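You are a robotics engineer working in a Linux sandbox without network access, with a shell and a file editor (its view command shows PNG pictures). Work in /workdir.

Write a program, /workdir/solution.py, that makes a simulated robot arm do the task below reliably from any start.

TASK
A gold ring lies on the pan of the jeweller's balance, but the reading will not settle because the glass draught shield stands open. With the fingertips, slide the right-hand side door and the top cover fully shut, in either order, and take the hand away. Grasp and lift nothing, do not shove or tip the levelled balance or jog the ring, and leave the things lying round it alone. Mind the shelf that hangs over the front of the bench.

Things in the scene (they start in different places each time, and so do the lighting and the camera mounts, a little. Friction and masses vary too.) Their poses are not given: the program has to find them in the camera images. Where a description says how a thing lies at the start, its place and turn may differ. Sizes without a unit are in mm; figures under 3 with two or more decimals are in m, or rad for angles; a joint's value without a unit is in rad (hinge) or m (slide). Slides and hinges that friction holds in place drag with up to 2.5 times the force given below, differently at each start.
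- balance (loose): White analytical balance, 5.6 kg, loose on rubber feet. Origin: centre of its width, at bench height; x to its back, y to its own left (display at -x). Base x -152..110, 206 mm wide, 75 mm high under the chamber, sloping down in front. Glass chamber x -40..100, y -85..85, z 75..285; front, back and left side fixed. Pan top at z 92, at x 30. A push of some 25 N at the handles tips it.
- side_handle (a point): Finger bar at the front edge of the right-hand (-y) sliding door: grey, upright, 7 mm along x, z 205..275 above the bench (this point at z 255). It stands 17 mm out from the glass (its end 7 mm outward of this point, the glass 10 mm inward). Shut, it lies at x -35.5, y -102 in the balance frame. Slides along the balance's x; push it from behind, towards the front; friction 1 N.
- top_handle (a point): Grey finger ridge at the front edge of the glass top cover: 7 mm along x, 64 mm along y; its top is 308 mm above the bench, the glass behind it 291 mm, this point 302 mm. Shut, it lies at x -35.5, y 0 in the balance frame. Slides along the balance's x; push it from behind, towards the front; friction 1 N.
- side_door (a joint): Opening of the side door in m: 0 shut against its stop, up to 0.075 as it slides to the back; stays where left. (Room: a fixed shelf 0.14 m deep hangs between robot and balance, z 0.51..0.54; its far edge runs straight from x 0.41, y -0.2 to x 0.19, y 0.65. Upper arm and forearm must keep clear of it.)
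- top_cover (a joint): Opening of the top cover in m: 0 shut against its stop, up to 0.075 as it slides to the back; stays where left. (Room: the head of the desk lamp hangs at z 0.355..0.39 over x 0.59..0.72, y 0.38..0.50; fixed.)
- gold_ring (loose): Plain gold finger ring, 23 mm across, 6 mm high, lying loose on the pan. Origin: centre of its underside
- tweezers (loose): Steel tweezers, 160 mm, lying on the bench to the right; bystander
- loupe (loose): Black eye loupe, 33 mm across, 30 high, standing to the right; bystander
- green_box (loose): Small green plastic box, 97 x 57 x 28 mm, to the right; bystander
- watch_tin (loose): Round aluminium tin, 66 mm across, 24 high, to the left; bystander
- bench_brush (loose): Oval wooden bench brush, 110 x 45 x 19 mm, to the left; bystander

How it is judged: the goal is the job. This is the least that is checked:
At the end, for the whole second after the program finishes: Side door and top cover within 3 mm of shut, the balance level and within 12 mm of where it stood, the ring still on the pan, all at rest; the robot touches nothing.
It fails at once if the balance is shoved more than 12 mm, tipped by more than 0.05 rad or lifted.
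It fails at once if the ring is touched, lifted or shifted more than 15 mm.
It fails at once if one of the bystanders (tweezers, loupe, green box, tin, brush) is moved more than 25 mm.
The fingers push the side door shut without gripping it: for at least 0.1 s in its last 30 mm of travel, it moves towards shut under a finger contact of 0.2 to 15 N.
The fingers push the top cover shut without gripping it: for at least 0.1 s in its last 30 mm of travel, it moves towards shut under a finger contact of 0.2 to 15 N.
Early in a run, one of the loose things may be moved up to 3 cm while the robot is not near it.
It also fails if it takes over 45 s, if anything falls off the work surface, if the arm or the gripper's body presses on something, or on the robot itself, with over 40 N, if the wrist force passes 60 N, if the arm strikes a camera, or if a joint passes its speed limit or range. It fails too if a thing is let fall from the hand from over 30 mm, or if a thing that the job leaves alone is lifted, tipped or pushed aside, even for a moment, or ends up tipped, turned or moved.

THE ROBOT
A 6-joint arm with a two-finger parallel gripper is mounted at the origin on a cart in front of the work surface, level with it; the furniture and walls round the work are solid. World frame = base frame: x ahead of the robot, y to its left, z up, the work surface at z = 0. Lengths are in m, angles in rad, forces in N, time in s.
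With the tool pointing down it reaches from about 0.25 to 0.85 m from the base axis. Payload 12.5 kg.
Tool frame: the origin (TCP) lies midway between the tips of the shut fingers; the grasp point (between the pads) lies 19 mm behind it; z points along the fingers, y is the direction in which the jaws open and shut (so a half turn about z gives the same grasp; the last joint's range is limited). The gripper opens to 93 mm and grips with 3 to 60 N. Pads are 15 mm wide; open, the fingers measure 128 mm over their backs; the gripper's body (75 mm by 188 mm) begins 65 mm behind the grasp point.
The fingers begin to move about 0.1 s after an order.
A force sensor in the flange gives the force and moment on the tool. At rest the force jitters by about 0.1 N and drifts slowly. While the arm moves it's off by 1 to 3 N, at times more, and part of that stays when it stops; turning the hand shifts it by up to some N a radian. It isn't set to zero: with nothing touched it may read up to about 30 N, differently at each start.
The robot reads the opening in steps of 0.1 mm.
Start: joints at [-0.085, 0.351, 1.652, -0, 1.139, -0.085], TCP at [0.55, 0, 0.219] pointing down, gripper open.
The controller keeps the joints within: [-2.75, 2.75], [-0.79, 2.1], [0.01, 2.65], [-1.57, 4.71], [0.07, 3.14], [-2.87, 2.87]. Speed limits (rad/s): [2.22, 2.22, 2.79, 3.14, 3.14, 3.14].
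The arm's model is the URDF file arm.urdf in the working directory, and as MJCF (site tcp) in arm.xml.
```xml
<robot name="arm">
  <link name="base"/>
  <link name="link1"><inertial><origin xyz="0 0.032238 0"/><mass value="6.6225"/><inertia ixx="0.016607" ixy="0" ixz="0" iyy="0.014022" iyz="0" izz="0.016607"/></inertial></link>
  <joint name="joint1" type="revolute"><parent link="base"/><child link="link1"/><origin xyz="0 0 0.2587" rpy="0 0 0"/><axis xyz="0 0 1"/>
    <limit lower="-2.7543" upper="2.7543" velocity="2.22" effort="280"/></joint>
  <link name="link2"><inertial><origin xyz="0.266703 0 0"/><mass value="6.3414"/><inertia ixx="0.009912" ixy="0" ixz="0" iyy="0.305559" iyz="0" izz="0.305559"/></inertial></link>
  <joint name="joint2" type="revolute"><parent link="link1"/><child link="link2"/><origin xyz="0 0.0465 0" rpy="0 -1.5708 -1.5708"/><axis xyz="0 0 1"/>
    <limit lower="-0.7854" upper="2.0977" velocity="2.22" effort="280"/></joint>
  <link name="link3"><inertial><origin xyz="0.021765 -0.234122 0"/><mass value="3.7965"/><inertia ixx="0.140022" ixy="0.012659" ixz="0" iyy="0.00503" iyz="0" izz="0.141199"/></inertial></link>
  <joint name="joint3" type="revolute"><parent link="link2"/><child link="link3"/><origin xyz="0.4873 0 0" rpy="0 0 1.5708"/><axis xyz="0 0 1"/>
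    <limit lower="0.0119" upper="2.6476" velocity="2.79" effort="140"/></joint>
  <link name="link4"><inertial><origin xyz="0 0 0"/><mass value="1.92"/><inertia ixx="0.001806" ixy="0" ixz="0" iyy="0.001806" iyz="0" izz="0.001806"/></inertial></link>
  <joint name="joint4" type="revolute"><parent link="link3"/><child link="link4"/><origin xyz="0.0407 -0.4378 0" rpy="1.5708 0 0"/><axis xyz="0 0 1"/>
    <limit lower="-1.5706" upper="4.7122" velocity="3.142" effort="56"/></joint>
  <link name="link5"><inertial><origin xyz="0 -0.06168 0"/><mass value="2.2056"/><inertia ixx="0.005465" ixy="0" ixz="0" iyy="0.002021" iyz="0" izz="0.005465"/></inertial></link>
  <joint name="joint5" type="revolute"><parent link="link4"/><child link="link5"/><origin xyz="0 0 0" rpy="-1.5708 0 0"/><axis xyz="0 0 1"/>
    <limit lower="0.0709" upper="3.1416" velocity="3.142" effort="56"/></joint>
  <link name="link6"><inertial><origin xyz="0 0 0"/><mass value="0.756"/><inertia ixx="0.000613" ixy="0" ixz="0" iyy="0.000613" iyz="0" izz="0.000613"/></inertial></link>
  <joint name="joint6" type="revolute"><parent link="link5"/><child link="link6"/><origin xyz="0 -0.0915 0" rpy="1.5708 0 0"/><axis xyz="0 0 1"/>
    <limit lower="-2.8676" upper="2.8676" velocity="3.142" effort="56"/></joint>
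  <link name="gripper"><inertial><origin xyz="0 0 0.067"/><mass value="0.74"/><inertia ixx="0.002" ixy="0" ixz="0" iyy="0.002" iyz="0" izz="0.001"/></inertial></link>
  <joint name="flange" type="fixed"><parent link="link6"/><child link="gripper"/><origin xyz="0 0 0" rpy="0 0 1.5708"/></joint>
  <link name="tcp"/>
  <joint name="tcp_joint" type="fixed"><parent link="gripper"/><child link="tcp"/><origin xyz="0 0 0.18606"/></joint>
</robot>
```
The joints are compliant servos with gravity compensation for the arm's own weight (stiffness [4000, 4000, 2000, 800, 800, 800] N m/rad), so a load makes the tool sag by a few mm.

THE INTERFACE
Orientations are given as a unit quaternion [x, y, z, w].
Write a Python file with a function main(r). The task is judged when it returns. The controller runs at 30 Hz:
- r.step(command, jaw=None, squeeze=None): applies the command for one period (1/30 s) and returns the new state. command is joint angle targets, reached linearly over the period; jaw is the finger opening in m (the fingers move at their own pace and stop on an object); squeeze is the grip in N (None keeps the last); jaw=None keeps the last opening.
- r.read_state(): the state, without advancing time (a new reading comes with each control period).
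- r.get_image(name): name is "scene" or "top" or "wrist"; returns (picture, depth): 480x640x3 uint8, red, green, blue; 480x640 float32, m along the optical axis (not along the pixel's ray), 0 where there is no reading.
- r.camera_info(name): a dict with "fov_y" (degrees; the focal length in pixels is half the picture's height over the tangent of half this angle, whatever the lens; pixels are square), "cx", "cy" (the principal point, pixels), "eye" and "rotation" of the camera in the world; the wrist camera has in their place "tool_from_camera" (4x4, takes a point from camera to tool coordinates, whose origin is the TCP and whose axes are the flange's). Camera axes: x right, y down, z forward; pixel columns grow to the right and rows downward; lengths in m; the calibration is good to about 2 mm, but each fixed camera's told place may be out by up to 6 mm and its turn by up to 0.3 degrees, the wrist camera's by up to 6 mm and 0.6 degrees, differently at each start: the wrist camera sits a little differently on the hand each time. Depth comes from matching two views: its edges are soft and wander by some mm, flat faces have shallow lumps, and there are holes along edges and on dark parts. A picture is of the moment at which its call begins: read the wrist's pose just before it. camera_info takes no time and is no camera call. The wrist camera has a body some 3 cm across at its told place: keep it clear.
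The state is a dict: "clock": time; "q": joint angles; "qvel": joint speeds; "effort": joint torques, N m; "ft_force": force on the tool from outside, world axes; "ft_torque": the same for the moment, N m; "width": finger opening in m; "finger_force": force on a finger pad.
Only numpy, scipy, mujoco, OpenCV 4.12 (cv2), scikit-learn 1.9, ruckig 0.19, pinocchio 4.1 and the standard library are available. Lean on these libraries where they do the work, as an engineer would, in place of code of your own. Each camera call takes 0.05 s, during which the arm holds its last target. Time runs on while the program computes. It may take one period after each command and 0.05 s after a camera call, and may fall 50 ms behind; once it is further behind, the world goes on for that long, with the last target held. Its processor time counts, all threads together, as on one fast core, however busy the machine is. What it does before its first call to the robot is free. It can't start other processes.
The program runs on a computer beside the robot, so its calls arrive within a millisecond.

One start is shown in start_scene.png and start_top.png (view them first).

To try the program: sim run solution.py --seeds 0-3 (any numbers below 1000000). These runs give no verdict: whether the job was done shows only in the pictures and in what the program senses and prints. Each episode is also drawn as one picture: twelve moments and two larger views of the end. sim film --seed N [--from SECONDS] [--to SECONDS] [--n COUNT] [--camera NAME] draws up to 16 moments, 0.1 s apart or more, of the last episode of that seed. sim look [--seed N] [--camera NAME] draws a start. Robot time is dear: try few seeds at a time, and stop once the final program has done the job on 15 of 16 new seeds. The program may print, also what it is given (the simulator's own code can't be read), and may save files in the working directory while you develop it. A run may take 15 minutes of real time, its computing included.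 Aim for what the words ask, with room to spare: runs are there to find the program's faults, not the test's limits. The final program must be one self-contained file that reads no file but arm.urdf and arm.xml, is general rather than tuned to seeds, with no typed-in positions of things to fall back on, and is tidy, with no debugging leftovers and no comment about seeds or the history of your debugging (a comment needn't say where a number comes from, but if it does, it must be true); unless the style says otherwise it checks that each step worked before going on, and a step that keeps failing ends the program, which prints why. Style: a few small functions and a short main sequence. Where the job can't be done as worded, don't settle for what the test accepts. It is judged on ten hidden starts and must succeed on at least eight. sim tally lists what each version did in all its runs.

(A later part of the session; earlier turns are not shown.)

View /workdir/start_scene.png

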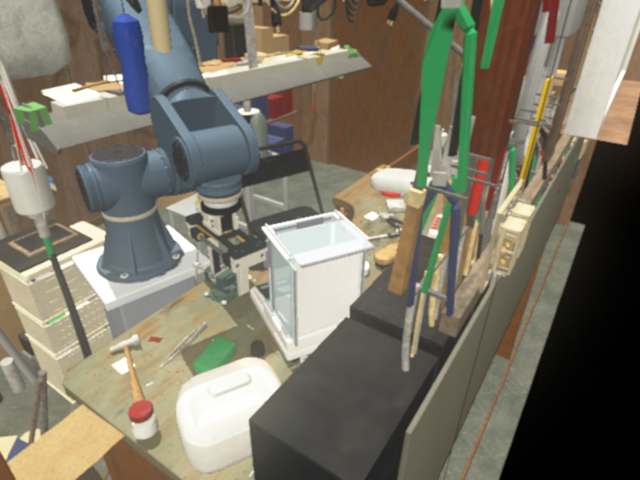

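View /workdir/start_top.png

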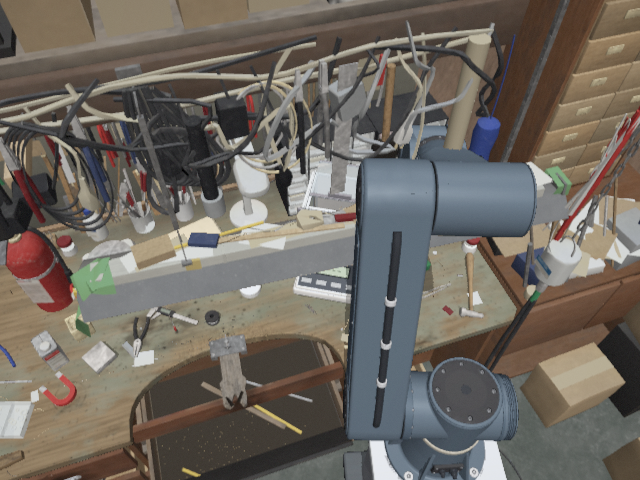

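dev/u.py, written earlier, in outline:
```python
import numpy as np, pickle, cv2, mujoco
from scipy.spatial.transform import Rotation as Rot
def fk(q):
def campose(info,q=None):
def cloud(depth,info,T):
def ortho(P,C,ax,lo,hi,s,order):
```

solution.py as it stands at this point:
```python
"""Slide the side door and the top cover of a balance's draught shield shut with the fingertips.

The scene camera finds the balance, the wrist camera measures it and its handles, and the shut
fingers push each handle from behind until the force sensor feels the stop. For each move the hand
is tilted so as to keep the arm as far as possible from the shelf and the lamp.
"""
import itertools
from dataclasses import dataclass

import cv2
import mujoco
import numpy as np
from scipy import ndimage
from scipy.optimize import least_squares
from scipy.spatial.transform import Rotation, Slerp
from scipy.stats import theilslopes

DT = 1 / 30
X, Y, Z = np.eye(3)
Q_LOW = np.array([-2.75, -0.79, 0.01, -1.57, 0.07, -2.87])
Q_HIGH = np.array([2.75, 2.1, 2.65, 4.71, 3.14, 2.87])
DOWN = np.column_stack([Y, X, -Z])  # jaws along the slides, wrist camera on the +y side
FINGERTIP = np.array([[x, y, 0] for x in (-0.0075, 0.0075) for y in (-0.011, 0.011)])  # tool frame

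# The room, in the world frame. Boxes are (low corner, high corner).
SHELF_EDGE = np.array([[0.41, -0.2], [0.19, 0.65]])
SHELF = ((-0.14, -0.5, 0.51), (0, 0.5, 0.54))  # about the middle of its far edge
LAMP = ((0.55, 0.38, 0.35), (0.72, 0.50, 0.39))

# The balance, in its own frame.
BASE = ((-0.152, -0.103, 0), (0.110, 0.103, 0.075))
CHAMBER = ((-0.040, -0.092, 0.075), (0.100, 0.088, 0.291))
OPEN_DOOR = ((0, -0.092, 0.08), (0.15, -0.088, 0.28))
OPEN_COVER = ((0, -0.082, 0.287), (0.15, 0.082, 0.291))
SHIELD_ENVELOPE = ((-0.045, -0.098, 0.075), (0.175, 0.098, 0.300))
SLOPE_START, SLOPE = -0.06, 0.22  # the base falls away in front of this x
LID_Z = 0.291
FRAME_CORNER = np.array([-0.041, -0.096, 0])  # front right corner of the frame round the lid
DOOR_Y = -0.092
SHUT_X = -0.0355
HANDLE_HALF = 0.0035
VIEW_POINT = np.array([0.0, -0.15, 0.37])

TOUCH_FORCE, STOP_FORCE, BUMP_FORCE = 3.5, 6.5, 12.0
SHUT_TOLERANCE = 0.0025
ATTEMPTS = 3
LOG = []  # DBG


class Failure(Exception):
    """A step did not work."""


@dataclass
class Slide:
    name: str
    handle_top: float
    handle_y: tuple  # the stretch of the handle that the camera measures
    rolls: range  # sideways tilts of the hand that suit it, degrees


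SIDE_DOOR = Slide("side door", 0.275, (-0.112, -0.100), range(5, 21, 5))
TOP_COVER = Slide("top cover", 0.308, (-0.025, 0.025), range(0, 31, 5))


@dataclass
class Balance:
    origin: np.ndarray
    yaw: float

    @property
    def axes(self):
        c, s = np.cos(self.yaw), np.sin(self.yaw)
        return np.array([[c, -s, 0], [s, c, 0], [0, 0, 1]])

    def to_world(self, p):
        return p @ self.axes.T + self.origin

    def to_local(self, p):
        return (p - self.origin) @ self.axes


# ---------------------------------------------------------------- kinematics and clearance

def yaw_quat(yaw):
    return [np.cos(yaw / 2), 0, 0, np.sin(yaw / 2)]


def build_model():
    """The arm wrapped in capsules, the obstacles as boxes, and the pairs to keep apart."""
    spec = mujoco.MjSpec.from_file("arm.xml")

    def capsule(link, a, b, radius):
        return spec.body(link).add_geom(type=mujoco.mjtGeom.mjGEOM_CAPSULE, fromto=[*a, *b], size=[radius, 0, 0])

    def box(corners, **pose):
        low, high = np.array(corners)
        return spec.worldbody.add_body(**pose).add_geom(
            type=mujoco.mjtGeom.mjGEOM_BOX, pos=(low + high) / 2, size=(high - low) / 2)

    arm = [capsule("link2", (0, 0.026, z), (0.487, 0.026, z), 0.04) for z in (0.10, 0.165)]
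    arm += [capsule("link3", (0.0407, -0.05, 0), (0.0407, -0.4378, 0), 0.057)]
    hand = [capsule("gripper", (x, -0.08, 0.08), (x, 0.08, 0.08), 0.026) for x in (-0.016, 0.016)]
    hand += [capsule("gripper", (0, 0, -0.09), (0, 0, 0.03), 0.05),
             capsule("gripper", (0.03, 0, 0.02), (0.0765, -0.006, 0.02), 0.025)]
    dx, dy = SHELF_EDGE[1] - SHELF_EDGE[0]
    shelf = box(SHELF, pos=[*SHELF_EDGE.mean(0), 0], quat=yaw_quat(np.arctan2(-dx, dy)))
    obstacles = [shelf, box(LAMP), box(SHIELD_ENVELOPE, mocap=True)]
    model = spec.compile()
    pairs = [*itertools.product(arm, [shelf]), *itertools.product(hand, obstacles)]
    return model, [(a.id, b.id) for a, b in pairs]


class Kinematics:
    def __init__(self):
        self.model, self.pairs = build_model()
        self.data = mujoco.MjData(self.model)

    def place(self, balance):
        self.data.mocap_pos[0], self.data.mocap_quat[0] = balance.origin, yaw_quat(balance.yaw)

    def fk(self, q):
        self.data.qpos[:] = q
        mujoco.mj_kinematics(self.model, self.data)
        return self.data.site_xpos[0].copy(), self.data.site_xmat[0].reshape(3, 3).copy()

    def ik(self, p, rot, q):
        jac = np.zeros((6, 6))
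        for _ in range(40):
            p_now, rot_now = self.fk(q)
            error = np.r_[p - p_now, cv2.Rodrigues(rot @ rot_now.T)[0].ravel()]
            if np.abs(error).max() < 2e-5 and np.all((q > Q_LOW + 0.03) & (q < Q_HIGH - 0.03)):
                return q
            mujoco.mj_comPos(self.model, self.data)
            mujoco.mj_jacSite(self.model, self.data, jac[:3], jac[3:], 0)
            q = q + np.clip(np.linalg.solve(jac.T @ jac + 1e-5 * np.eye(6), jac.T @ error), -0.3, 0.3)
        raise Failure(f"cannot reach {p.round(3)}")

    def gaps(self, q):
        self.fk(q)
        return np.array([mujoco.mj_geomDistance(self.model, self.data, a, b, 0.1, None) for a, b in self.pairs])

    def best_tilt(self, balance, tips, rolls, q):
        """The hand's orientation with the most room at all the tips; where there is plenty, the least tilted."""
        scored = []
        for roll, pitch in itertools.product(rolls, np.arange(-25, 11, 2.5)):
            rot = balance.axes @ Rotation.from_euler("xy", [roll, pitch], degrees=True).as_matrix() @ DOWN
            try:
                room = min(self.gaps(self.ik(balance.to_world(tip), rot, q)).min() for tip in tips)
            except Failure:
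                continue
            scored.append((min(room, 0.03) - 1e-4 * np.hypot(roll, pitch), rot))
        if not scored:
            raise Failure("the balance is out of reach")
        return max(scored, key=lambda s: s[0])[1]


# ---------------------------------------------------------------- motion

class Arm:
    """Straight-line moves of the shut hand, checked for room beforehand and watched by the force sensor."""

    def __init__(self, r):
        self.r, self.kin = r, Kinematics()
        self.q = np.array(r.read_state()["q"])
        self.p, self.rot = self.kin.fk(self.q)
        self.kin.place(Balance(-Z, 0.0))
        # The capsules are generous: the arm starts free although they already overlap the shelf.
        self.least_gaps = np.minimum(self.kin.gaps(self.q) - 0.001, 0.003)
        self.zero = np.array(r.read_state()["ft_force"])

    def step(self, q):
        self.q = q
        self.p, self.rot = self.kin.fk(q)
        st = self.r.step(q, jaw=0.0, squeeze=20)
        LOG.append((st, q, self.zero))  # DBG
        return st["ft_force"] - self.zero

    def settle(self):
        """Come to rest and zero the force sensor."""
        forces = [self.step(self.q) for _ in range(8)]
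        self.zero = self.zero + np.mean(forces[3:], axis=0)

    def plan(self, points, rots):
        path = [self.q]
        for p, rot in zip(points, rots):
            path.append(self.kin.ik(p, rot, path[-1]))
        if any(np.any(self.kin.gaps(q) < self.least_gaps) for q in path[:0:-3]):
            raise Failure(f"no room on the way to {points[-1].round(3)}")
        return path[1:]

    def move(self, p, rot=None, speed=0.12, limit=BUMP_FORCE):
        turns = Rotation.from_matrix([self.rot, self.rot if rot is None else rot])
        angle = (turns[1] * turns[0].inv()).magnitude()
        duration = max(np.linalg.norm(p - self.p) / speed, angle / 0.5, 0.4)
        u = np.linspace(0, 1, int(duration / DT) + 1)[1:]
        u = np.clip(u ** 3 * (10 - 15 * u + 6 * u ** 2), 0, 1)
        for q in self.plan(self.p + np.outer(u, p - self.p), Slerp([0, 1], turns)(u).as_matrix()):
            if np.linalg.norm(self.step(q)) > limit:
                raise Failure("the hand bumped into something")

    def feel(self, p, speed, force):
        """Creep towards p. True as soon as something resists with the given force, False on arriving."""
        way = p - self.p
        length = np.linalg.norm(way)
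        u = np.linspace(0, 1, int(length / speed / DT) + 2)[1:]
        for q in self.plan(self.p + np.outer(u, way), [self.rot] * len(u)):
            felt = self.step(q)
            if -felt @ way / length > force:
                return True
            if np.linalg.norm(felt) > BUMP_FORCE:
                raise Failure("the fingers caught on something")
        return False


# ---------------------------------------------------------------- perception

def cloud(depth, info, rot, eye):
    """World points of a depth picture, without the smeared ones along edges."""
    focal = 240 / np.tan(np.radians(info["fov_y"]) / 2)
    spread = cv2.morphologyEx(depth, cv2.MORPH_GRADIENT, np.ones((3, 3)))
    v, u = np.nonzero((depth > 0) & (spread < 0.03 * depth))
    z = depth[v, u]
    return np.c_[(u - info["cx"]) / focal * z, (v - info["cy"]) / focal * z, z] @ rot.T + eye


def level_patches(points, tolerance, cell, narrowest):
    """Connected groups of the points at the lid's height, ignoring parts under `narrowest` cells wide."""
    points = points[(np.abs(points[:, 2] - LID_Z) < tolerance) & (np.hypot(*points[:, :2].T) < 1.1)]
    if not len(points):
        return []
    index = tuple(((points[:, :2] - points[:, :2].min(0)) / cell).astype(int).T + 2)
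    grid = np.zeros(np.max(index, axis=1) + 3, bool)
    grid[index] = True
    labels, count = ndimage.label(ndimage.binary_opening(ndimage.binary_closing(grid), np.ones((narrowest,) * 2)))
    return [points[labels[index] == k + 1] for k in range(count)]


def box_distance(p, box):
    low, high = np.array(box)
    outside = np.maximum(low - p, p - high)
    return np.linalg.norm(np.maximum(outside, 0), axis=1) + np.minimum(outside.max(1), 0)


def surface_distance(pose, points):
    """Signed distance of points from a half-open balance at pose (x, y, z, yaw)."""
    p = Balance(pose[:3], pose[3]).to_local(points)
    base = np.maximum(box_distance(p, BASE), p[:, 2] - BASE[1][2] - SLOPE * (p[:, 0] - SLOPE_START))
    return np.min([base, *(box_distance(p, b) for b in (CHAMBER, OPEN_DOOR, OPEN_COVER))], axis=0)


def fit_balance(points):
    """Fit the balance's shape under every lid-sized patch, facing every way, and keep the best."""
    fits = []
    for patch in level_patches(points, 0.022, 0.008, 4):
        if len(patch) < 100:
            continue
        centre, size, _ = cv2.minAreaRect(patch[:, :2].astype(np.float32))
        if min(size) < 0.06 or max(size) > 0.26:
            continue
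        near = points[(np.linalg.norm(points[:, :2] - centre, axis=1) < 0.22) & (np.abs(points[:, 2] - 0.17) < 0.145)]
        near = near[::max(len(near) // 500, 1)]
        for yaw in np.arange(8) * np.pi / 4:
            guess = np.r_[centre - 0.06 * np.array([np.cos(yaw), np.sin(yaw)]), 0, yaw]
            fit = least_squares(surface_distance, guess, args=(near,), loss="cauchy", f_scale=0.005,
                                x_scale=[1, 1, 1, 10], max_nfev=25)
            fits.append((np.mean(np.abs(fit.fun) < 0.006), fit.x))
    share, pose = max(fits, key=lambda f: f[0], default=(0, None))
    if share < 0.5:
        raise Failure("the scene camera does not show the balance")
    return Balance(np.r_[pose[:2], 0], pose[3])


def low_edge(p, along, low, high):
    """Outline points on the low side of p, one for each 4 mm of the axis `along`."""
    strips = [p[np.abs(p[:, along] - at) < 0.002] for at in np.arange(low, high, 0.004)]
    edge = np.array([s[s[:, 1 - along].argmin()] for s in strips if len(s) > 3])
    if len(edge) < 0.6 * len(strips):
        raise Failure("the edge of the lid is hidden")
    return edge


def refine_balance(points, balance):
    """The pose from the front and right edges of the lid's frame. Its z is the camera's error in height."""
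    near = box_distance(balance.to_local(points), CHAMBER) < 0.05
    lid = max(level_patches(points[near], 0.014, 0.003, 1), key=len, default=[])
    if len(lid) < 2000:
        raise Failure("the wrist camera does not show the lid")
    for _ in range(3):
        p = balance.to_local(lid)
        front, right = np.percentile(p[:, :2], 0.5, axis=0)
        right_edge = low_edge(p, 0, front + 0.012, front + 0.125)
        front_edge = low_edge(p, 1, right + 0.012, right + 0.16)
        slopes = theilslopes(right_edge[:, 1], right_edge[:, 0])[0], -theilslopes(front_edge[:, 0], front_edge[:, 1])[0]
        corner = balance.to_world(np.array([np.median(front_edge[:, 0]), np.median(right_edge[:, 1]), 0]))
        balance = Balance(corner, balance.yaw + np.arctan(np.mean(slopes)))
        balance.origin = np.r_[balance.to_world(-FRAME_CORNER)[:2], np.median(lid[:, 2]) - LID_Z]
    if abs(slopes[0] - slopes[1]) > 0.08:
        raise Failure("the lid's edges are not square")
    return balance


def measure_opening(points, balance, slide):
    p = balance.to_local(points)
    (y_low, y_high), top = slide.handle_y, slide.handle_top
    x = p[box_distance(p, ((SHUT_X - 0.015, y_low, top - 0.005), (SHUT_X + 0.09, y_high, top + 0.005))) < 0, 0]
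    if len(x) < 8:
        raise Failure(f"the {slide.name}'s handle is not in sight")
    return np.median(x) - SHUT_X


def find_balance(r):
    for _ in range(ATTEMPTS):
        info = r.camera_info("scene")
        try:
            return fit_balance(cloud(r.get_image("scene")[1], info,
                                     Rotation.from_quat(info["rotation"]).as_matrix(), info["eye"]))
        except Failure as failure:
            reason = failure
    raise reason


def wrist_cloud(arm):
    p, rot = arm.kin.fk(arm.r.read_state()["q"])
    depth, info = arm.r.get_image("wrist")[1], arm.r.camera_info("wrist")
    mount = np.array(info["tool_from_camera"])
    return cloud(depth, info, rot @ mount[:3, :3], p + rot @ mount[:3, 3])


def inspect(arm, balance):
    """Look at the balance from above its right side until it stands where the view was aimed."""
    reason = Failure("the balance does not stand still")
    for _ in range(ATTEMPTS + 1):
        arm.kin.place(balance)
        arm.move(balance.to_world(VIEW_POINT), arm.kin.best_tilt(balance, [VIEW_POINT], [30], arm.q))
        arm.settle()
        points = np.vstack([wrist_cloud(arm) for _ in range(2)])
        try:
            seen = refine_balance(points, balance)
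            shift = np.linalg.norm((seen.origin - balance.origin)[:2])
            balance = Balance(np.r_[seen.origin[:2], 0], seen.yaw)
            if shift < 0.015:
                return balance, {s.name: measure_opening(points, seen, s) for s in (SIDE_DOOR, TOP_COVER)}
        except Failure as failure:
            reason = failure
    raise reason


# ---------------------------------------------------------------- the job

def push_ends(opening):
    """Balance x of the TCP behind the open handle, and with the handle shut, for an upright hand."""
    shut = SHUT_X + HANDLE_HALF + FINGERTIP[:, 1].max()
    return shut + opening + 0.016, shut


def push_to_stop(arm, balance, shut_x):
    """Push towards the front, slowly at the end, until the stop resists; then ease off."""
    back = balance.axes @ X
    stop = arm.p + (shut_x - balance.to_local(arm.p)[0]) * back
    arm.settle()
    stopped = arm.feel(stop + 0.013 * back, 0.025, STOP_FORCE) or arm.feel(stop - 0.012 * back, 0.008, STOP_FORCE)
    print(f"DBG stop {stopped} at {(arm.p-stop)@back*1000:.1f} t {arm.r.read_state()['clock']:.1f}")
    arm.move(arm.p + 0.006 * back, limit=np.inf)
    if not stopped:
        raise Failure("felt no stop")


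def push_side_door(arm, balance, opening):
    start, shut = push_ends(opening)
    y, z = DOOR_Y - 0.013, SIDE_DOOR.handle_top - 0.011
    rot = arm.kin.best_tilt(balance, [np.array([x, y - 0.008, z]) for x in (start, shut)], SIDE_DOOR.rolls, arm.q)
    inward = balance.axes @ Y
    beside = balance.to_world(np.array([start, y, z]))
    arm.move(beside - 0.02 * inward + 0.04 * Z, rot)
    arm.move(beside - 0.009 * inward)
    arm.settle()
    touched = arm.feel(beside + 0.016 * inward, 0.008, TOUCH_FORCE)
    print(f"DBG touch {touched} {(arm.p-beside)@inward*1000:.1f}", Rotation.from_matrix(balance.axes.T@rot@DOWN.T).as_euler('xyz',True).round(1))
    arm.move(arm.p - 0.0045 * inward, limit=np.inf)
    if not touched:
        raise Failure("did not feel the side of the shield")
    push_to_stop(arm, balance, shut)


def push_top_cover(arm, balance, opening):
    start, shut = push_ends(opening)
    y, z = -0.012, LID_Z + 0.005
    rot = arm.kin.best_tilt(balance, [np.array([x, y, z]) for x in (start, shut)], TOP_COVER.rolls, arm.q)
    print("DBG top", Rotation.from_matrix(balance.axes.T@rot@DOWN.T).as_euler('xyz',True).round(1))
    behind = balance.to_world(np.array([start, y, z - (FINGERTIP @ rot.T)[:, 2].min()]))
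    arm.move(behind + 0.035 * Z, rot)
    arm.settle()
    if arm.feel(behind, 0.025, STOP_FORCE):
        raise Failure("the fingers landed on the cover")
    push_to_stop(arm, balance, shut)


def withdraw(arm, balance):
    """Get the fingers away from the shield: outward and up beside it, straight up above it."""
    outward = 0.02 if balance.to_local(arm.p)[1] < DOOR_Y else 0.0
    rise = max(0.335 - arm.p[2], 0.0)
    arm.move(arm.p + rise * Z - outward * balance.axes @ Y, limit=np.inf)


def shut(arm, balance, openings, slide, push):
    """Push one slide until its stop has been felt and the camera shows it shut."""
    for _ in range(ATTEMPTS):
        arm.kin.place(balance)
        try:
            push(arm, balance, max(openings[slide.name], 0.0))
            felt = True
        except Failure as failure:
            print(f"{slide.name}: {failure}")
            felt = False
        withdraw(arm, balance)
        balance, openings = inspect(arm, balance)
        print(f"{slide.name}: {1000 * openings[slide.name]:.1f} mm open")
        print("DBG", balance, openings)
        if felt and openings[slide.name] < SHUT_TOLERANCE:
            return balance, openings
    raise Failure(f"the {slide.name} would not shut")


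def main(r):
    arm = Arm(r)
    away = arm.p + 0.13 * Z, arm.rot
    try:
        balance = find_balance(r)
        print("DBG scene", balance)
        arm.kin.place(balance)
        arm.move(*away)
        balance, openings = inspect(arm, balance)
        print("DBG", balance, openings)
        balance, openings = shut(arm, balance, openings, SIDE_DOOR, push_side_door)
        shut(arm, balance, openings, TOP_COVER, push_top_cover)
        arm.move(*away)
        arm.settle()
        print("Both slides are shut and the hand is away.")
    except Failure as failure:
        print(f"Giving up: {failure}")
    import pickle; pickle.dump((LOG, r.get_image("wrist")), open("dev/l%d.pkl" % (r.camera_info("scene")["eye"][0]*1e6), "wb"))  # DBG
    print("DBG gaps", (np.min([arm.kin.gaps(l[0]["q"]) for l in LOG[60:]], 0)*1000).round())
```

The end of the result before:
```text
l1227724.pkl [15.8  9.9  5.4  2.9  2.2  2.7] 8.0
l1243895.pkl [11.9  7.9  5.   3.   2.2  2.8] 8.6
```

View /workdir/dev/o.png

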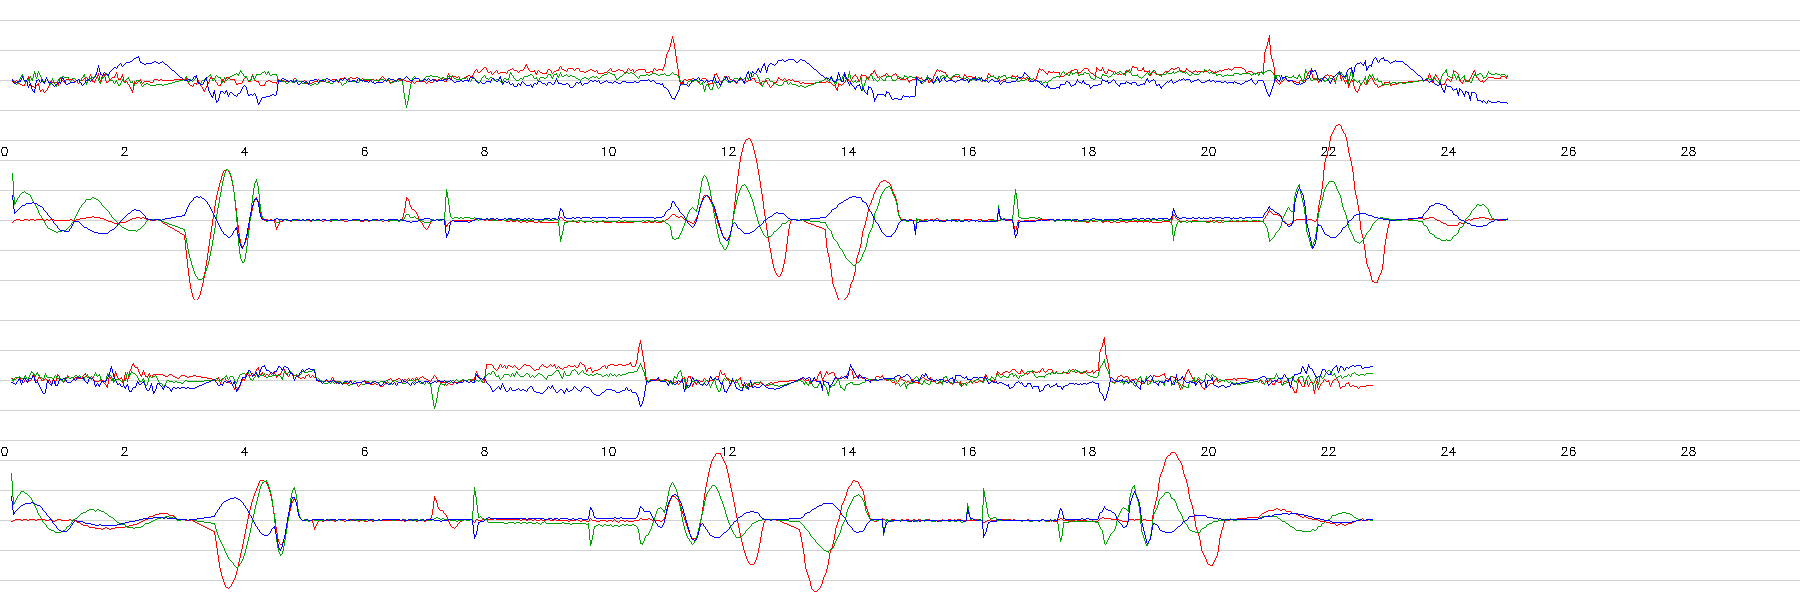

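```bash
cd /workdir/dev; cat > t3.py <<'E'
import sys;sys.path.insert(0,'..')
from solution import *
import pickle
np.set_printoptions(linewidth=250)
K=Kinematics()
for f in sys.argv[1:]:
    L,_=pickle.load(open(f,'rb'));g=np.array([K.gaps(l[0]['q'])[:3] for l in L])*1000
    n=len(g)//15*15;g=g[:n].reshape(-1,15,3).min(1).round().astype(int);print(g[:,:2].min(1));print(g[:,2]);print()
E
python t3.py l1227724.pkl l1243895.pkl; cd ..; sim film --seed 1 --from 6 --to 19 --n 12 --camera wrist
```

```text
[-28 -10   2  12  31  28  13   6   6   7   7   8   8   8  10  18  27  35  41  43  46  46  45  56  33  32  33  31  30  28  26  24  24  32  40  49  57  66  71  73  76  74  81  42  32  26   4   2]
[-15  19  57  42  39  39  34  14  15  16  16  16  16  16  14  12  10   8   8   7   6   6   7  42  39  38  39  47  46  40  34  30  30  30  29  28  26  25  25  24  24  24  46  41  38  38  50  56]

[-28 -10   2   8  26  30  30  15   7   7   8   8   9   9   9  11  19  27  35  42  41  41  53  36  32  32  44  43  40  38  36  36  43  51  57  56  56  56  32  32  29  11   2]
[-15  19  56  52  38  36  36  34  15  16  16  16  16  16  16  16  15  13  12  11  11  12  45  38  35  35  41  40  33  27  23  22  21  20  19  19  20  39  35  35  36  49  56]

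picture: /workdir/pics/part_0_1.png
```

View /workdir/pics/part_0_1.png

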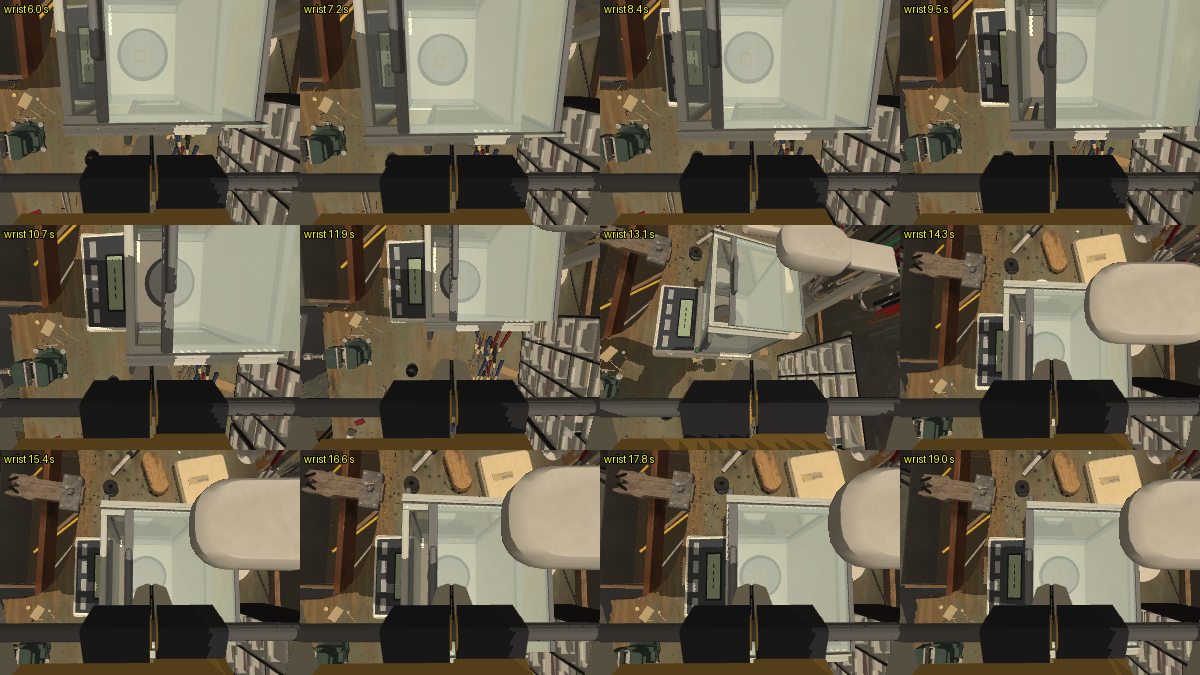

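```bash
cd /workdir; python - <<'E'
s=open('solution.py').read()
def rep(a,b):
    global s
    assert s.count(a)==1,a
    s=s.replace(a,b)
rep('[-0.041, -0.096, 0]','[-0.039, -0.096, 0]')
rep('arm.p + 0.13 * Z, arm.rot','arm.p + 0.13 * Z - 0.04 * X, arm.rot')
rep('''def refine_balance(points, balance):
    """The pose from the front and right edges of the lid's frame. Its z is the camera's error in height."""
''','''def lid_points(points, balance):
''')
rep('''does not show the lid")
''','''does not show the lid")
    return lid


def refine_balance(points, balance):
    """The pose from the front and right edges of the lid's frame. Its z is the camera's error in height."""
    lid = lid_points(points, balance)
''')
rep('''def inspect(arm''','''def check_unmoved(arm, balance):
    arm.settle()
    corner = np.percentile(balance.to_local(lid_points(wrist_cloud(arm), balance)), 0.2, axis=0)
    print("DBG corner", ((corner - FRAME_CORNER)[:2]*1000).round(1))
    if np.abs(corner - FRAME_CORNER)[:2].max() > 0.008:
        raise Failure("the balance has been moved")


def inspect(arm''')
rep('''    arm.move(beside - 0.02 * inward + 0.04 * Z, rot)
    arm.move(beside - 0.009 * inward)
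''','''    arm.move(beside - 0.02 * inward + 0.06 * Z, rot)
    check_unmoved(arm, balance)
    arm.move(beside - 0.009 * inward, speed=0.07)
''')
rep('''with the handle shut, for an upright hand."""
    shut = SHUT_X + HANDLE_HALF + FINGERTIP[:, 1].max()
    return shut + opening + 0.016, shut''','''with the handle shut."""
    shut = SHUT_X + HANDLE_HALF + FINGER_REACH
    return shut + opening + 0.016, shut''')
rep('''# tool frame
''','''# tool frame
FINGER_REACH = 0.015  # from the TCP to where the back of a tapered, leaning finger meets a handle
''')
rep('LOG[60:]','LOG[45:]')
open('solution.py','w').write(s)
E
sim run solution.py --seeds 18; sim run solution.py --seeds 11;  sim run solution.py --seeds 16-17
```

```text
seed 18: ran (25.94 s, 0.76 s of it while the program computed)
  peaks (forces smoothed over 0.04 s; joint_speed as a share of its limit): {'wrist_N': 5.94, 'joint_speed': 0.43}
  printed:
    DBG scene Balance(origin=array([0.58240142, 0.22249003, 0.        ]), yaw=np.float64(-0.2879710011928749))
    DBG Balance(origin=array([0.58095752, 0.21562688, 0.        ]), yaw=np.float64(-0.29130164290716354)) {'side door': np.float64(0.04406134152731156), 'top cover': np.float64(0.03285470006146087)}
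    DBG corner [-0.2  2.3]
    DBG touch True 9.6 [ 5. -5. -0.]
    DBG stop True at -0.3 t 11.9
    side door: -2.4 mm open
    DBG Balance(origin=array([0.58083383, 0.21529666, 0.        ]), yaw=np.float64(-0.28167303741978506)) {'side door': np.float64(-0.0024039355651993208), 'top cover': np.float64(0.03314487414622836)}
    DBG top [  0. -10.  -0.]
    DBG stop True at -0.0 t 20.6
    top cover: -1.0 mm open
    DBG Balance(origin=array([0.58064843, 0.21551577, 0.        ]), yaw=np.float64(-0.2892561650985113)) {'side door': np.float64(-0.0010616627989461572), 'top cover': np.float64(-0.0009897689683429287)}
    Both slides are shut and the hand is away.
    DBG gaps [ 10.  -1.   2.  60. 100.  38.  66. 100.  37.  54. 100.  69. 100.  88.
     100.]
seed 18 drawn, picture: /workdir/pics/film_10_18.png
1 run
seed 11: ran (29.49 s, 0.74 s of it while the program computed)
  peaks (forces smoothed over 0.04 s; joint_speed as a share of its limit): {'wrist_N': 6.36, 'joint_speed': 0.35}
  printed:
    DBG scene Balance(origin=array([0.50691288, 0.38006116, 0.        ]), yaw=np.float64(0.25172220758195524))
    DBG Balance(origin=array([0.50919621, 0.37968622, 0.        ]), yaw=np.float64(0.2624970396383523)) {'side door': np.float64(0.05981877344798581), 'top cover': np.float64(0.051351051295048966)}
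    DBG corner [-1.5  0.1]
    DBG touch True 7.8 [ 5.  -7.5  0. ]
    DBG stop True at -3.2 t 13.5
    side door: -1.4 mm open
    DBG Balance(origin=array([0.50917283, 0.37914134, 0.        ]), yaw=np.float64(0.26361374790857456)) {'side door': np.float64(-0.001377443361901945), 'top cover': np.float64(0.05156603435188066)}
    DBG top [ 25.  -12.5   0. ]
    DBG stop True at -3.5 t 23.4
    top cover: -0.7 mm open
    DBG Balance(origin=array([0.50843404, 0.37908422, 0.        ]), yaw=np.float64(0.2616328418727136)) {'side door': np.float64(-0.0003092288286173292), 'top cover': np.float64(-0.0007253849613149607)}
    Both slides are shut and the hand is away.
    DBG gaps [ 12.  17.   4.  60.  18.  35.  66.   4.  33.  97.  36.  68. 100.  26.
     100.]
seed 11 drawn, picture: /workdir/pics/film_11_11.png
1 run
seed 16: ran (26.02 s, 0.78 s of it while the program computed)
  peaks (forces smoothed over 0.04 s; joint_speed as a share of its limit): {'wrist_N': 6.95, 'joint_speed': 0.47}
  printed:
    DBG scene Balance(origin=array([0.56473239, 0.26246607, 0.        ]), yaw=np.float64(-0.07140008658247358))
    DBG Balance(origin=array([0.56090273, 0.25228387, 0.        ]), yaw=np.float64(-0.0604811324669569)) {'side door': np.float64(0.030317949340403053), 'top cover': np.float64(0.06035867668538848)}
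    DBG corner [0.8 2.2]
    DBG touch True 9.1 [ 5. -5. -0.]
    DBG stop True at 1.6 t 11.2
    side door: -1.6 mm open
    DBG Balance(origin=array([0.56112811, 0.25221169, 0.        ]), yaw=np.float64(-0.06087938440191011)) {'side door': np.float64(-0.0015738489429973218), 'top cover': np.float64(0.06019603415200171)}
    DBG top [  0.  -12.5   0. ]
    DBG stop True at 3.2 t 20.7
    top cover: -0.3 mm open
    DBG Balance(origin=array([0.56056265, 0.25216713, 0.        ]), yaw=np.float64(-0.06395022101911035)) {'side door': np.float64(-0.0005353249495575682), 'top cover': np.float64(-0.00028377747460158614)}
    Both slides are shut and the hand is away.
    DBG gaps [ 16.   7.   5.  60. 100.  40.  66.  97.  38.  66. 100.  69. 100.  68.
     100.]
seed 17: ran (25.29 s, 0.78 s of it while the program computed)
  peaks (forces smoothed over 0.04 s; joint_speed as a share of its limit): {'wrist_N': 6.81, 'joint_speed': 0.42}
  printed:
    DBG scene Balance(origin=array([0.51538382, 0.2727443 , 0.        ]), yaw=np.float64(0.08570397199303109))
    DBG Balance(origin=array([0.51646505, 0.27121196, 0.        ]), yaw=np.float64(0.0802740325240065)) {'side door': np.float64(0.054403064640569126), 'top cover': np.float64(0.02909167630383956)}
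    DBG corner [1.9 3.3]
    DBG touch True 3.5 [ 5.  -2.5 -0. ]
    DBG stop True at 1.8 t 11.5
    side door: -1.2 mm open
    DBG Balance(origin=array([0.51643352, 0.27097957, 0.        ]), yaw=np.float64(0.08489904874241004)) {'side door': np.float64(-0.0011514649723265366), 'top cover': np.float64(0.029290377964478583)}
    DBG top [0. 0. 0.]
    DBG stop True at 1.0 t 20.0
    top cover: -1.4 mm open
    DBG Balance(origin=array([0.51699042, 0.27149557, 0.        ]), yaw=np.float64(0.0737400001916573)) {'side door': np.float64(-0.0005763660420798553), 'top cover': np.float64(-0.0014241969071913663)}
    Both slides are shut and the hand is away.
    DBG gaps [ 10.   5.   3.  60. 100.  44.  66.  70.  41.  74.  83.  70. 100.  60.
     100.]
seed 16 drawn, picture: /workdir/pics/film_13_16.png
seed 17 drawn, picture: /workdir/pics/film_13_17.png
2 run
```

```bash
cd /workdir/dev; cat > v8.py <<'E'
from u import *
x,shots,log,n0,_,_=pickle.load(open('w1243895.pkl','rb'));Ps=[]
for q,(c,z),i in shots[:3]:
    P=cloud(z,i,campose(i,q));g=cv2.morphologyEx(z,cv2.MORPH_GRADIENT,np.ones((3,3)));Ps.append(P[(z>0)&(g<.03*z)&(P[...,2]>.315)&(P[...,1]>.33)])
P=np.vstack(Ps)
a=ortho(P,cm(P[:,2],.32,.42),(0,1),(.5,.3),(.85,.55),2000,P[:,2]);cv2.rectangle(a,(180,340),(440,100),(255,255,255))
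b=ortho(P,cm(P[:,1],.36,.5),(0,2),(.5,.25),(.85,.5),2000,-P[:,1]);cv2.rectangle(b,(180,290),(440,220),(255,255,255))
cv2.imwrite('o.png',np.hstack([a[:499],b[:499]]))
E
python v8.py
```

View /workdir/dev/o.png

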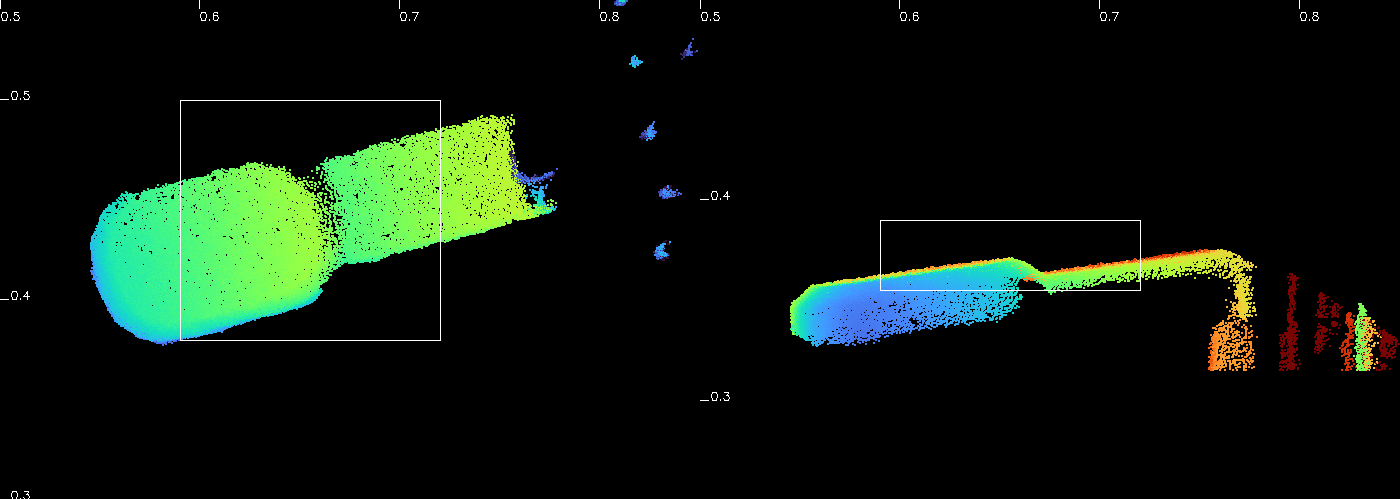

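```bash
cd /workdir; python - <<'E'
s=open('solution.py').read()
def rep(a,b):
    global s
    assert s.count(a)==1,a
    s=s.replace(a,b)
rep('''LAMP = ((0.55, 0.38, 0.35), (0.72, 0.50, 0.39))
''','''LAMP = (((0.59, 0.38, 0.355), (0.72, 0.50, 0.39)),  # as described
        ((0.55, 0.38, 0.325), (0.66, 0.47, 0.365)))  # as the cameras show it
''')
rep('(x, -0.08, 0.08), (x, 0.08, 0.08), 0.026) for x in (-0.016, 0.016)','(x, -0.083, 0.082), (x, 0.083, 0.082), 0.026) for x in (-0.019, 0.019)')
rep('''    dx, dy =''','''    fingers = [capsule("gripper", (0, y, 0.10), (0, y / 2, 0.178), 0.01) for y in (-0.01, 0.01)]
    dx, dy =''')
rep('''    obstacles = [shelf, box(LAMP), box(SHIELD_ENVELOPE, mocap=True)]
''','''    lamp = [box(corners) for corners in LAMP]
    shield = box(SHIELD_ENVELOPE, mocap=True)
''')
rep('''[*itertools.product(arm, [shelf]), *itertools.product(hand, obstacles)]''','''[*itertools.product(arm, [shelf]), *itertools.product(hand, [shelf, shield, *lamp]),
             *itertools.product(fingers, lamp)]''')
rep('range(0, 31, 5)','range(0, 41, 5)')
rep('y, z = -0.012, LID_Z','y, z = -0.016, LID_Z')
open('solution.py','w').write(s)
E
cd dev; cat > t4.py <<'E'
import sys;sys.path.insert(0,'..')
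import solution as S, numpy as np, itertools, io, contextlib
from multiprocessing import Pool
class R:
    def __init__(s): s.q=np.array([-0.0846,0.3512,1.6525,0,1.1391,-0.0846]);s.Q=[]
    def read_state(s): return dict(q=s.q,ft_force=np.zeros(3),clock=0)
    def step(s,q,**k): s.q=q;s.Q.append(q);return s.read_state()
def feel(self,p,speed,force):
    way=p-self.p;L=np.linalg.norm(way);hit=speed<.01
    if hit: way=way*(.68 if force<4 else .55)
    u=np.linspace(0,1,int(L/speed*30)+2)[1:]
    for q in self.plan(self.p+np.outer(u,way),[self.rot]*len(u)): self.step(q)
    return hit
S.Arm.feel=feel;S.check_unmoved=lambda *a:None
def run(c):
    x,y,yaw,op=c;r=R();a=S.Arm(r);B=S.Balance(np.array([x,y,0]),np.radians(yaw));a.kin.place(B);away=a.p+.13*S.Z-.04*S.X,a.rot;out=[]
    view=lambda:a.move(B.to_world(S.VIEW_POINT),a.kin.best_tilt(B,[S.VIEW_POINT],[30],a.q))
    try:
      with contextlib.redirect_stdout(io.StringIO()):
        a.move(*away);r.Q=[];view()
        for f in(S.push_side_door,S.push_top_cover):
            f(a,B,op);S.withdraw(a,B);view()
            if f is S.push_top_cover:a.move(*away)
            g=np.min([a.kin.gaps(q) for q in r.Q],0)*1000;v=(abs(np.diff(r.Q,axis=0))*30/[2.22,2.22,2.79,3.14,3.14,3.14]).max();r.Q=[];out.append(f'up {g[:2].min():4.0f} fore {g[2]:4.0f} hand {g[3:].min():4.0f} v {v:.2f}')
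    except S.Failure as e: out.append(str(e))
    return f'{c} '+' | '.join(out)
with Pool(4) as p: print('\n'.join(p.map(run,[(x,y,w,o) for x,y in[(.48,.21),(.59,.2),(.47,.3),(.58,.3),(.47,.39),(.52,.39),(.56,.37)] for w in(-18,5,30) for o in(.07,)])))
E
python t4.py
```

```text
(0.48, 0.21, -18, 0.07) up   -4 fore  -11 hand    6 v 0.31 | up   21 fore   21 hand    6 v 0.44
(0.48, 0.21, 5, 0.07) up   -1 fore   -8 hand   29 v 0.32 | up   19 fore   20 hand   29 v 0.43
(0.48, 0.21, 30, 0.07) up  -25 fore   -3 hand   32 v 0.32 | up  -25 fore   22 hand   58 v 0.37
(0.59, 0.2, -18, 0.07) up  -10 fore   -4 hand   27 v 0.38 | up   16 fore   18 hand   46 v 0.50
(0.59, 0.2, 5, 0.07) up  -19 fore  -14 hand    9 v 0.40 | up  -17 fore   17 hand   48 v 0.50
(0.59, 0.2, 30, 0.07) no room on the way to [0.665 0.07  0.37 ]
(0.47, 0.3, -18, 0.07) up   22 fore   -8 hand   14 v 0.30 | up   24 fore   23 hand   14 v 0.41
(0.47, 0.3, 5, 0.07) up    6 fore    2 hand   36 v 0.29 | up   24 fore   22 hand   38 v 0.40
(0.47, 0.3, 30, 0.07) up    7 fore    4 hand   36 v 0.33 | up    8 fore   15 hand   17 v 0.29
(0.58, 0.3, -18, 0.07) up    7 fore    3 hand   32 v 0.36 | up   20 fore   21 hand   48 v 0.38
(0.58, 0.3, 5, 0.07) up   -1 fore   -5 hand   13 v 0.42 | up   17 fore   19 hand   43 v 0.53
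(0.58, 0.3, 30, 0.07) no room on the way to [0.655 0.17  0.37 ]
(0.47, 0.39, -18, 0.07) up   24 fore   -2 hand   27 v 0.28 | up   24 fore   18 hand   18 v 0.32
(0.47, 0.39, 5, 0.07) up    7 fore    6 hand   36 v 0.30 | no room on the way to [0.54  0.38  0.334]
(0.47, 0.39, 30, 0.07) no room on the way to [0.578 0.34  0.264]
(0.52, 0.39, -18, 0.07) up    2 fore    7 hand   32 v 0.32 | up   21 fore   17 hand   14 v 0.24
(0.52, 0.39, 5, 0.07) up    6 fore    6 hand   28 v 0.33 | no room on the way to [0.59  0.38  0.336]
(0.52, 0.39, 30, 0.07) no room on the way to [0.628 0.34  0.264]
(0.56, 0.37, -18, 0.07) up    7 fore    7 hand   40 v 0.33 | up   19 fore   20 hand   15 v 0.28
(0.56, 0.37, 5, 0.07) up    2 fore    3 hand   23 v 0.38 | up   13 fore   13 hand   12 v 0.25
(0.56, 0.37, 30, 0.07) no room on the way to [0.635 0.24  0.37 ]
```

```bash
cd /workdir; python - <<'E'
s=open('solution.py').read()
def rep(a,b):
    global s
    assert s.count(a)==1,a
    s=s.replace(a,b)
i=s.index('    def best_tilt');j=s.index('\n# ---------------------------------------------------------------- motion')
s=s[:i].rstrip()+'\n\n'+s[j:]
rep('''    def plan(self''','''    def best_tilt(self, balance, tips, rolls):
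        """The hand's orientation with the most room at all the tips; where there is plenty, the least tilted."""
        scored = []
        for roll, pitch in itertools.product(rolls, np.arange(-30, 11, 2.5)):
            rot = balance.axes @ Rotation.from_euler("xy", [roll, pitch], degrees=True).as_matrix() @ DOWN
            try:
                gaps = np.array([self.kin.gaps(self.kin.ik(balance.to_world(tip), rot, self.q)) for tip in tips])
            except Failure:
                continue
            if np.all(gaps > self.least_gaps + 0.002):
                scored.append((min(gaps.min(), 0.03) - 1e-4 * np.hypot(roll, pitch), rot))
        if not scored:
            raise Failure("no tilt of the hand keeps clear of the shelf and the lamp")
        return max(scored, key=lambda s: s[0])[1]

    def plan(self''')
rep('arm.kin.best_tilt(balance, [VIEW_POINT], [30], arm.q)','arm.best_tilt(balance, [VIEW_POINT], VIEW_ROLLS)')
rep('VIEW_POINT = np.array([0.0, -0.15, 0.37])\n','VIEW_POINT, VIEW_ROLLS = np.array([0.0, -0.15, 0.37]), (25, 30)\n')
rep('arm.kin.best_tilt(balance, [np.array([x, y - 0.008, z]) for x in (start, shut)], SIDE_DOOR.rolls, arm.q)','arm.best_tilt(balance, np.array([[start, y - 0.009, z], [start, y + 0.005, z], [shut, y, z]]), SIDE_DOOR.rolls)')
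rep('arm.kin.best_tilt(balance, [np.array([x, y, z]) for x in (start, shut)], TOP_COVER.rolls, arm.q)','arm.best_tilt(balance, np.array([[start, y, z + 0.005], [shut, y, z]]), TOP_COVER.rolls)')
rep('behind + 0.035 * Z, rot','behind - 0.04 * rot[:, 2], rot')
rep('''    """Get the fingers away from the shield: outward and up beside it, straight up above it."""
    outward = 0.02 if balance.to_local(arm.p)[1] < DOOR_Y else 0.0
    rise = max(0.335 - arm.p[2], 0.0)
    arm.move(arm.p + rise * Z - outward * balance.axes @ Y, limit=np.inf)
''','''    """Lift the fingers above the handles, drawing them to the balance's right on the way."""
    rise = max(TOP_COVER.handle_top + 0.03 - arm.p[2], 0.0)
    arm.move(arm.p + rise * Z - 0.02 * balance.axes @ Y, speed=0.08, limit=np.inf)
''')
rep('range(5, 21, 5)','range(5, 26, 5)')
open('solution.py','w').write(s)
E
cd dev; sed -i 's/a.kin.best_tilt(B,\[S.VIEW_POINT\],\[30\],a.q)/a.best_tilt(B,[S.VIEW_POINT],S.VIEW_ROLLS)/; s/(-18,5,30)/(-18,5,20,30)/' t4.py; python t4.py
```

```text
(0.48, 0.21, -18, 0.07) up   -4 fore  -11 hand    8 v 0.32 | up   21 fore   22 hand    8 v 0.43
(0.48, 0.21, 5, 0.07) up   -1 fore   -8 hand   32 v 0.32 | up   24 fore   21 hand   32 v 0.42
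(0.48, 0.21, 20, 0.07) up   -3 fore   -5 hand   36 v 0.36 | up   11 fore   17 hand   45 v 0.42
(0.48, 0.21, 30, 0.07) up   -9 fore   -3 hand   32 v 0.36 | up   -9 fore   22 hand   58 v 0.40
(0.59, 0.2, -18, 0.07) up   -3 fore   -9 hand   23 v 0.41 | up   16 fore   18 hand   48 v 0.48
(0.59, 0.2, 5, 0.07) up  -19 fore  -14 hand    9 v 0.46 | up    1 fore   17 hand   48 v 0.57
(0.59, 0.2, 20, 0.07) no tilt of the hand keeps clear of the shelf and the lamp
(0.59, 0.2, 30, 0.07) no tilt of the hand keeps clear of the shelf and the lamp
(0.47, 0.3, -18, 0.07) up   22 fore   -8 hand   16 v 0.32 | up   24 fore   23 hand   16 v 0.41
(0.47, 0.3, 5, 0.07) up    6 fore    2 hand   36 v 0.29 | up   24 fore   22 hand   38 v 0.40
(0.47, 0.3, 20, 0.07) up    4 fore    5 hand   43 v 0.31 | up   24 fore   20 hand   18 v 0.32
(0.47, 0.3, 30, 0.07) up    7 fore    4 hand   36 v 0.35 | up   13 fore   17 hand   13 v 0.34
(0.58, 0.3, -18, 0.07) up    7 fore    3 hand   32 v 0.35 | up   20 fore   21 hand   48 v 0.38
(0.58, 0.3, 5, 0.07) up   -1 fore   -5 hand   13 v 0.44 | up   17 fore   19 hand   43 v 0.52
(0.58, 0.3, 20, 0.07) no tilt of the hand keeps clear of the shelf and the lamp
(0.58, 0.3, 30, 0.07) no tilt of the hand keeps clear of the shelf and the lamp
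(0.47, 0.39, -18, 0.07) up   24 fore   -2 hand   27 v 0.38 | up   24 fore   18 hand   18 v 0.28
(0.47, 0.39, 5, 0.07) up    7 fore    6 hand   36 v 0.30 | up   -4 fore   -9 hand    5 v 0.20
(0.47, 0.39, 20, 0.07) up    3 fore    5 hand    4 v 0.31 | no tilt of the hand keeps clear of the shelf and the lamp
(0.47, 0.39, 30, 0.07) up    7 fore  -14 hand    5 v 0.27 | no tilt of the hand keeps clear of the shelf and the lamp
(0.52, 0.39, -18, 0.07) up   10 fore    6 hand   36 v 0.36 | up   21 fore   17 hand   14 v 0.23
(0.52, 0.39, 5, 0.07) up    6 fore    6 hand   28 v 0.33 | no tilt of the hand keeps clear of the shelf and the lamp
(0.52, 0.39, 20, 0.07) no room on the way to [0.618 0.322 0.264]
(0.52, 0.39, 30, 0.07) no room on the way to [0.628 0.34  0.264]
(0.56, 0.37, -18, 0.07) up    7 fore    7 hand   40 v 0.32 | up   19 fore   20 hand   17 v 0.27
(0.56, 0.37, 5, 0.07) up    2 fore    3 hand   23 v 0.36 | up   13 fore   13 hand   16 v 0.23
(0.56, 0.37, 20, 0.07) up   -2 fore   -2 hand    9 v 0.44 | no tilt of the hand keeps clear of the shelf and the lamp
(0.56, 0.37, 30, 0.07) no tilt of the hand keeps clear of the shelf and the lamp
```

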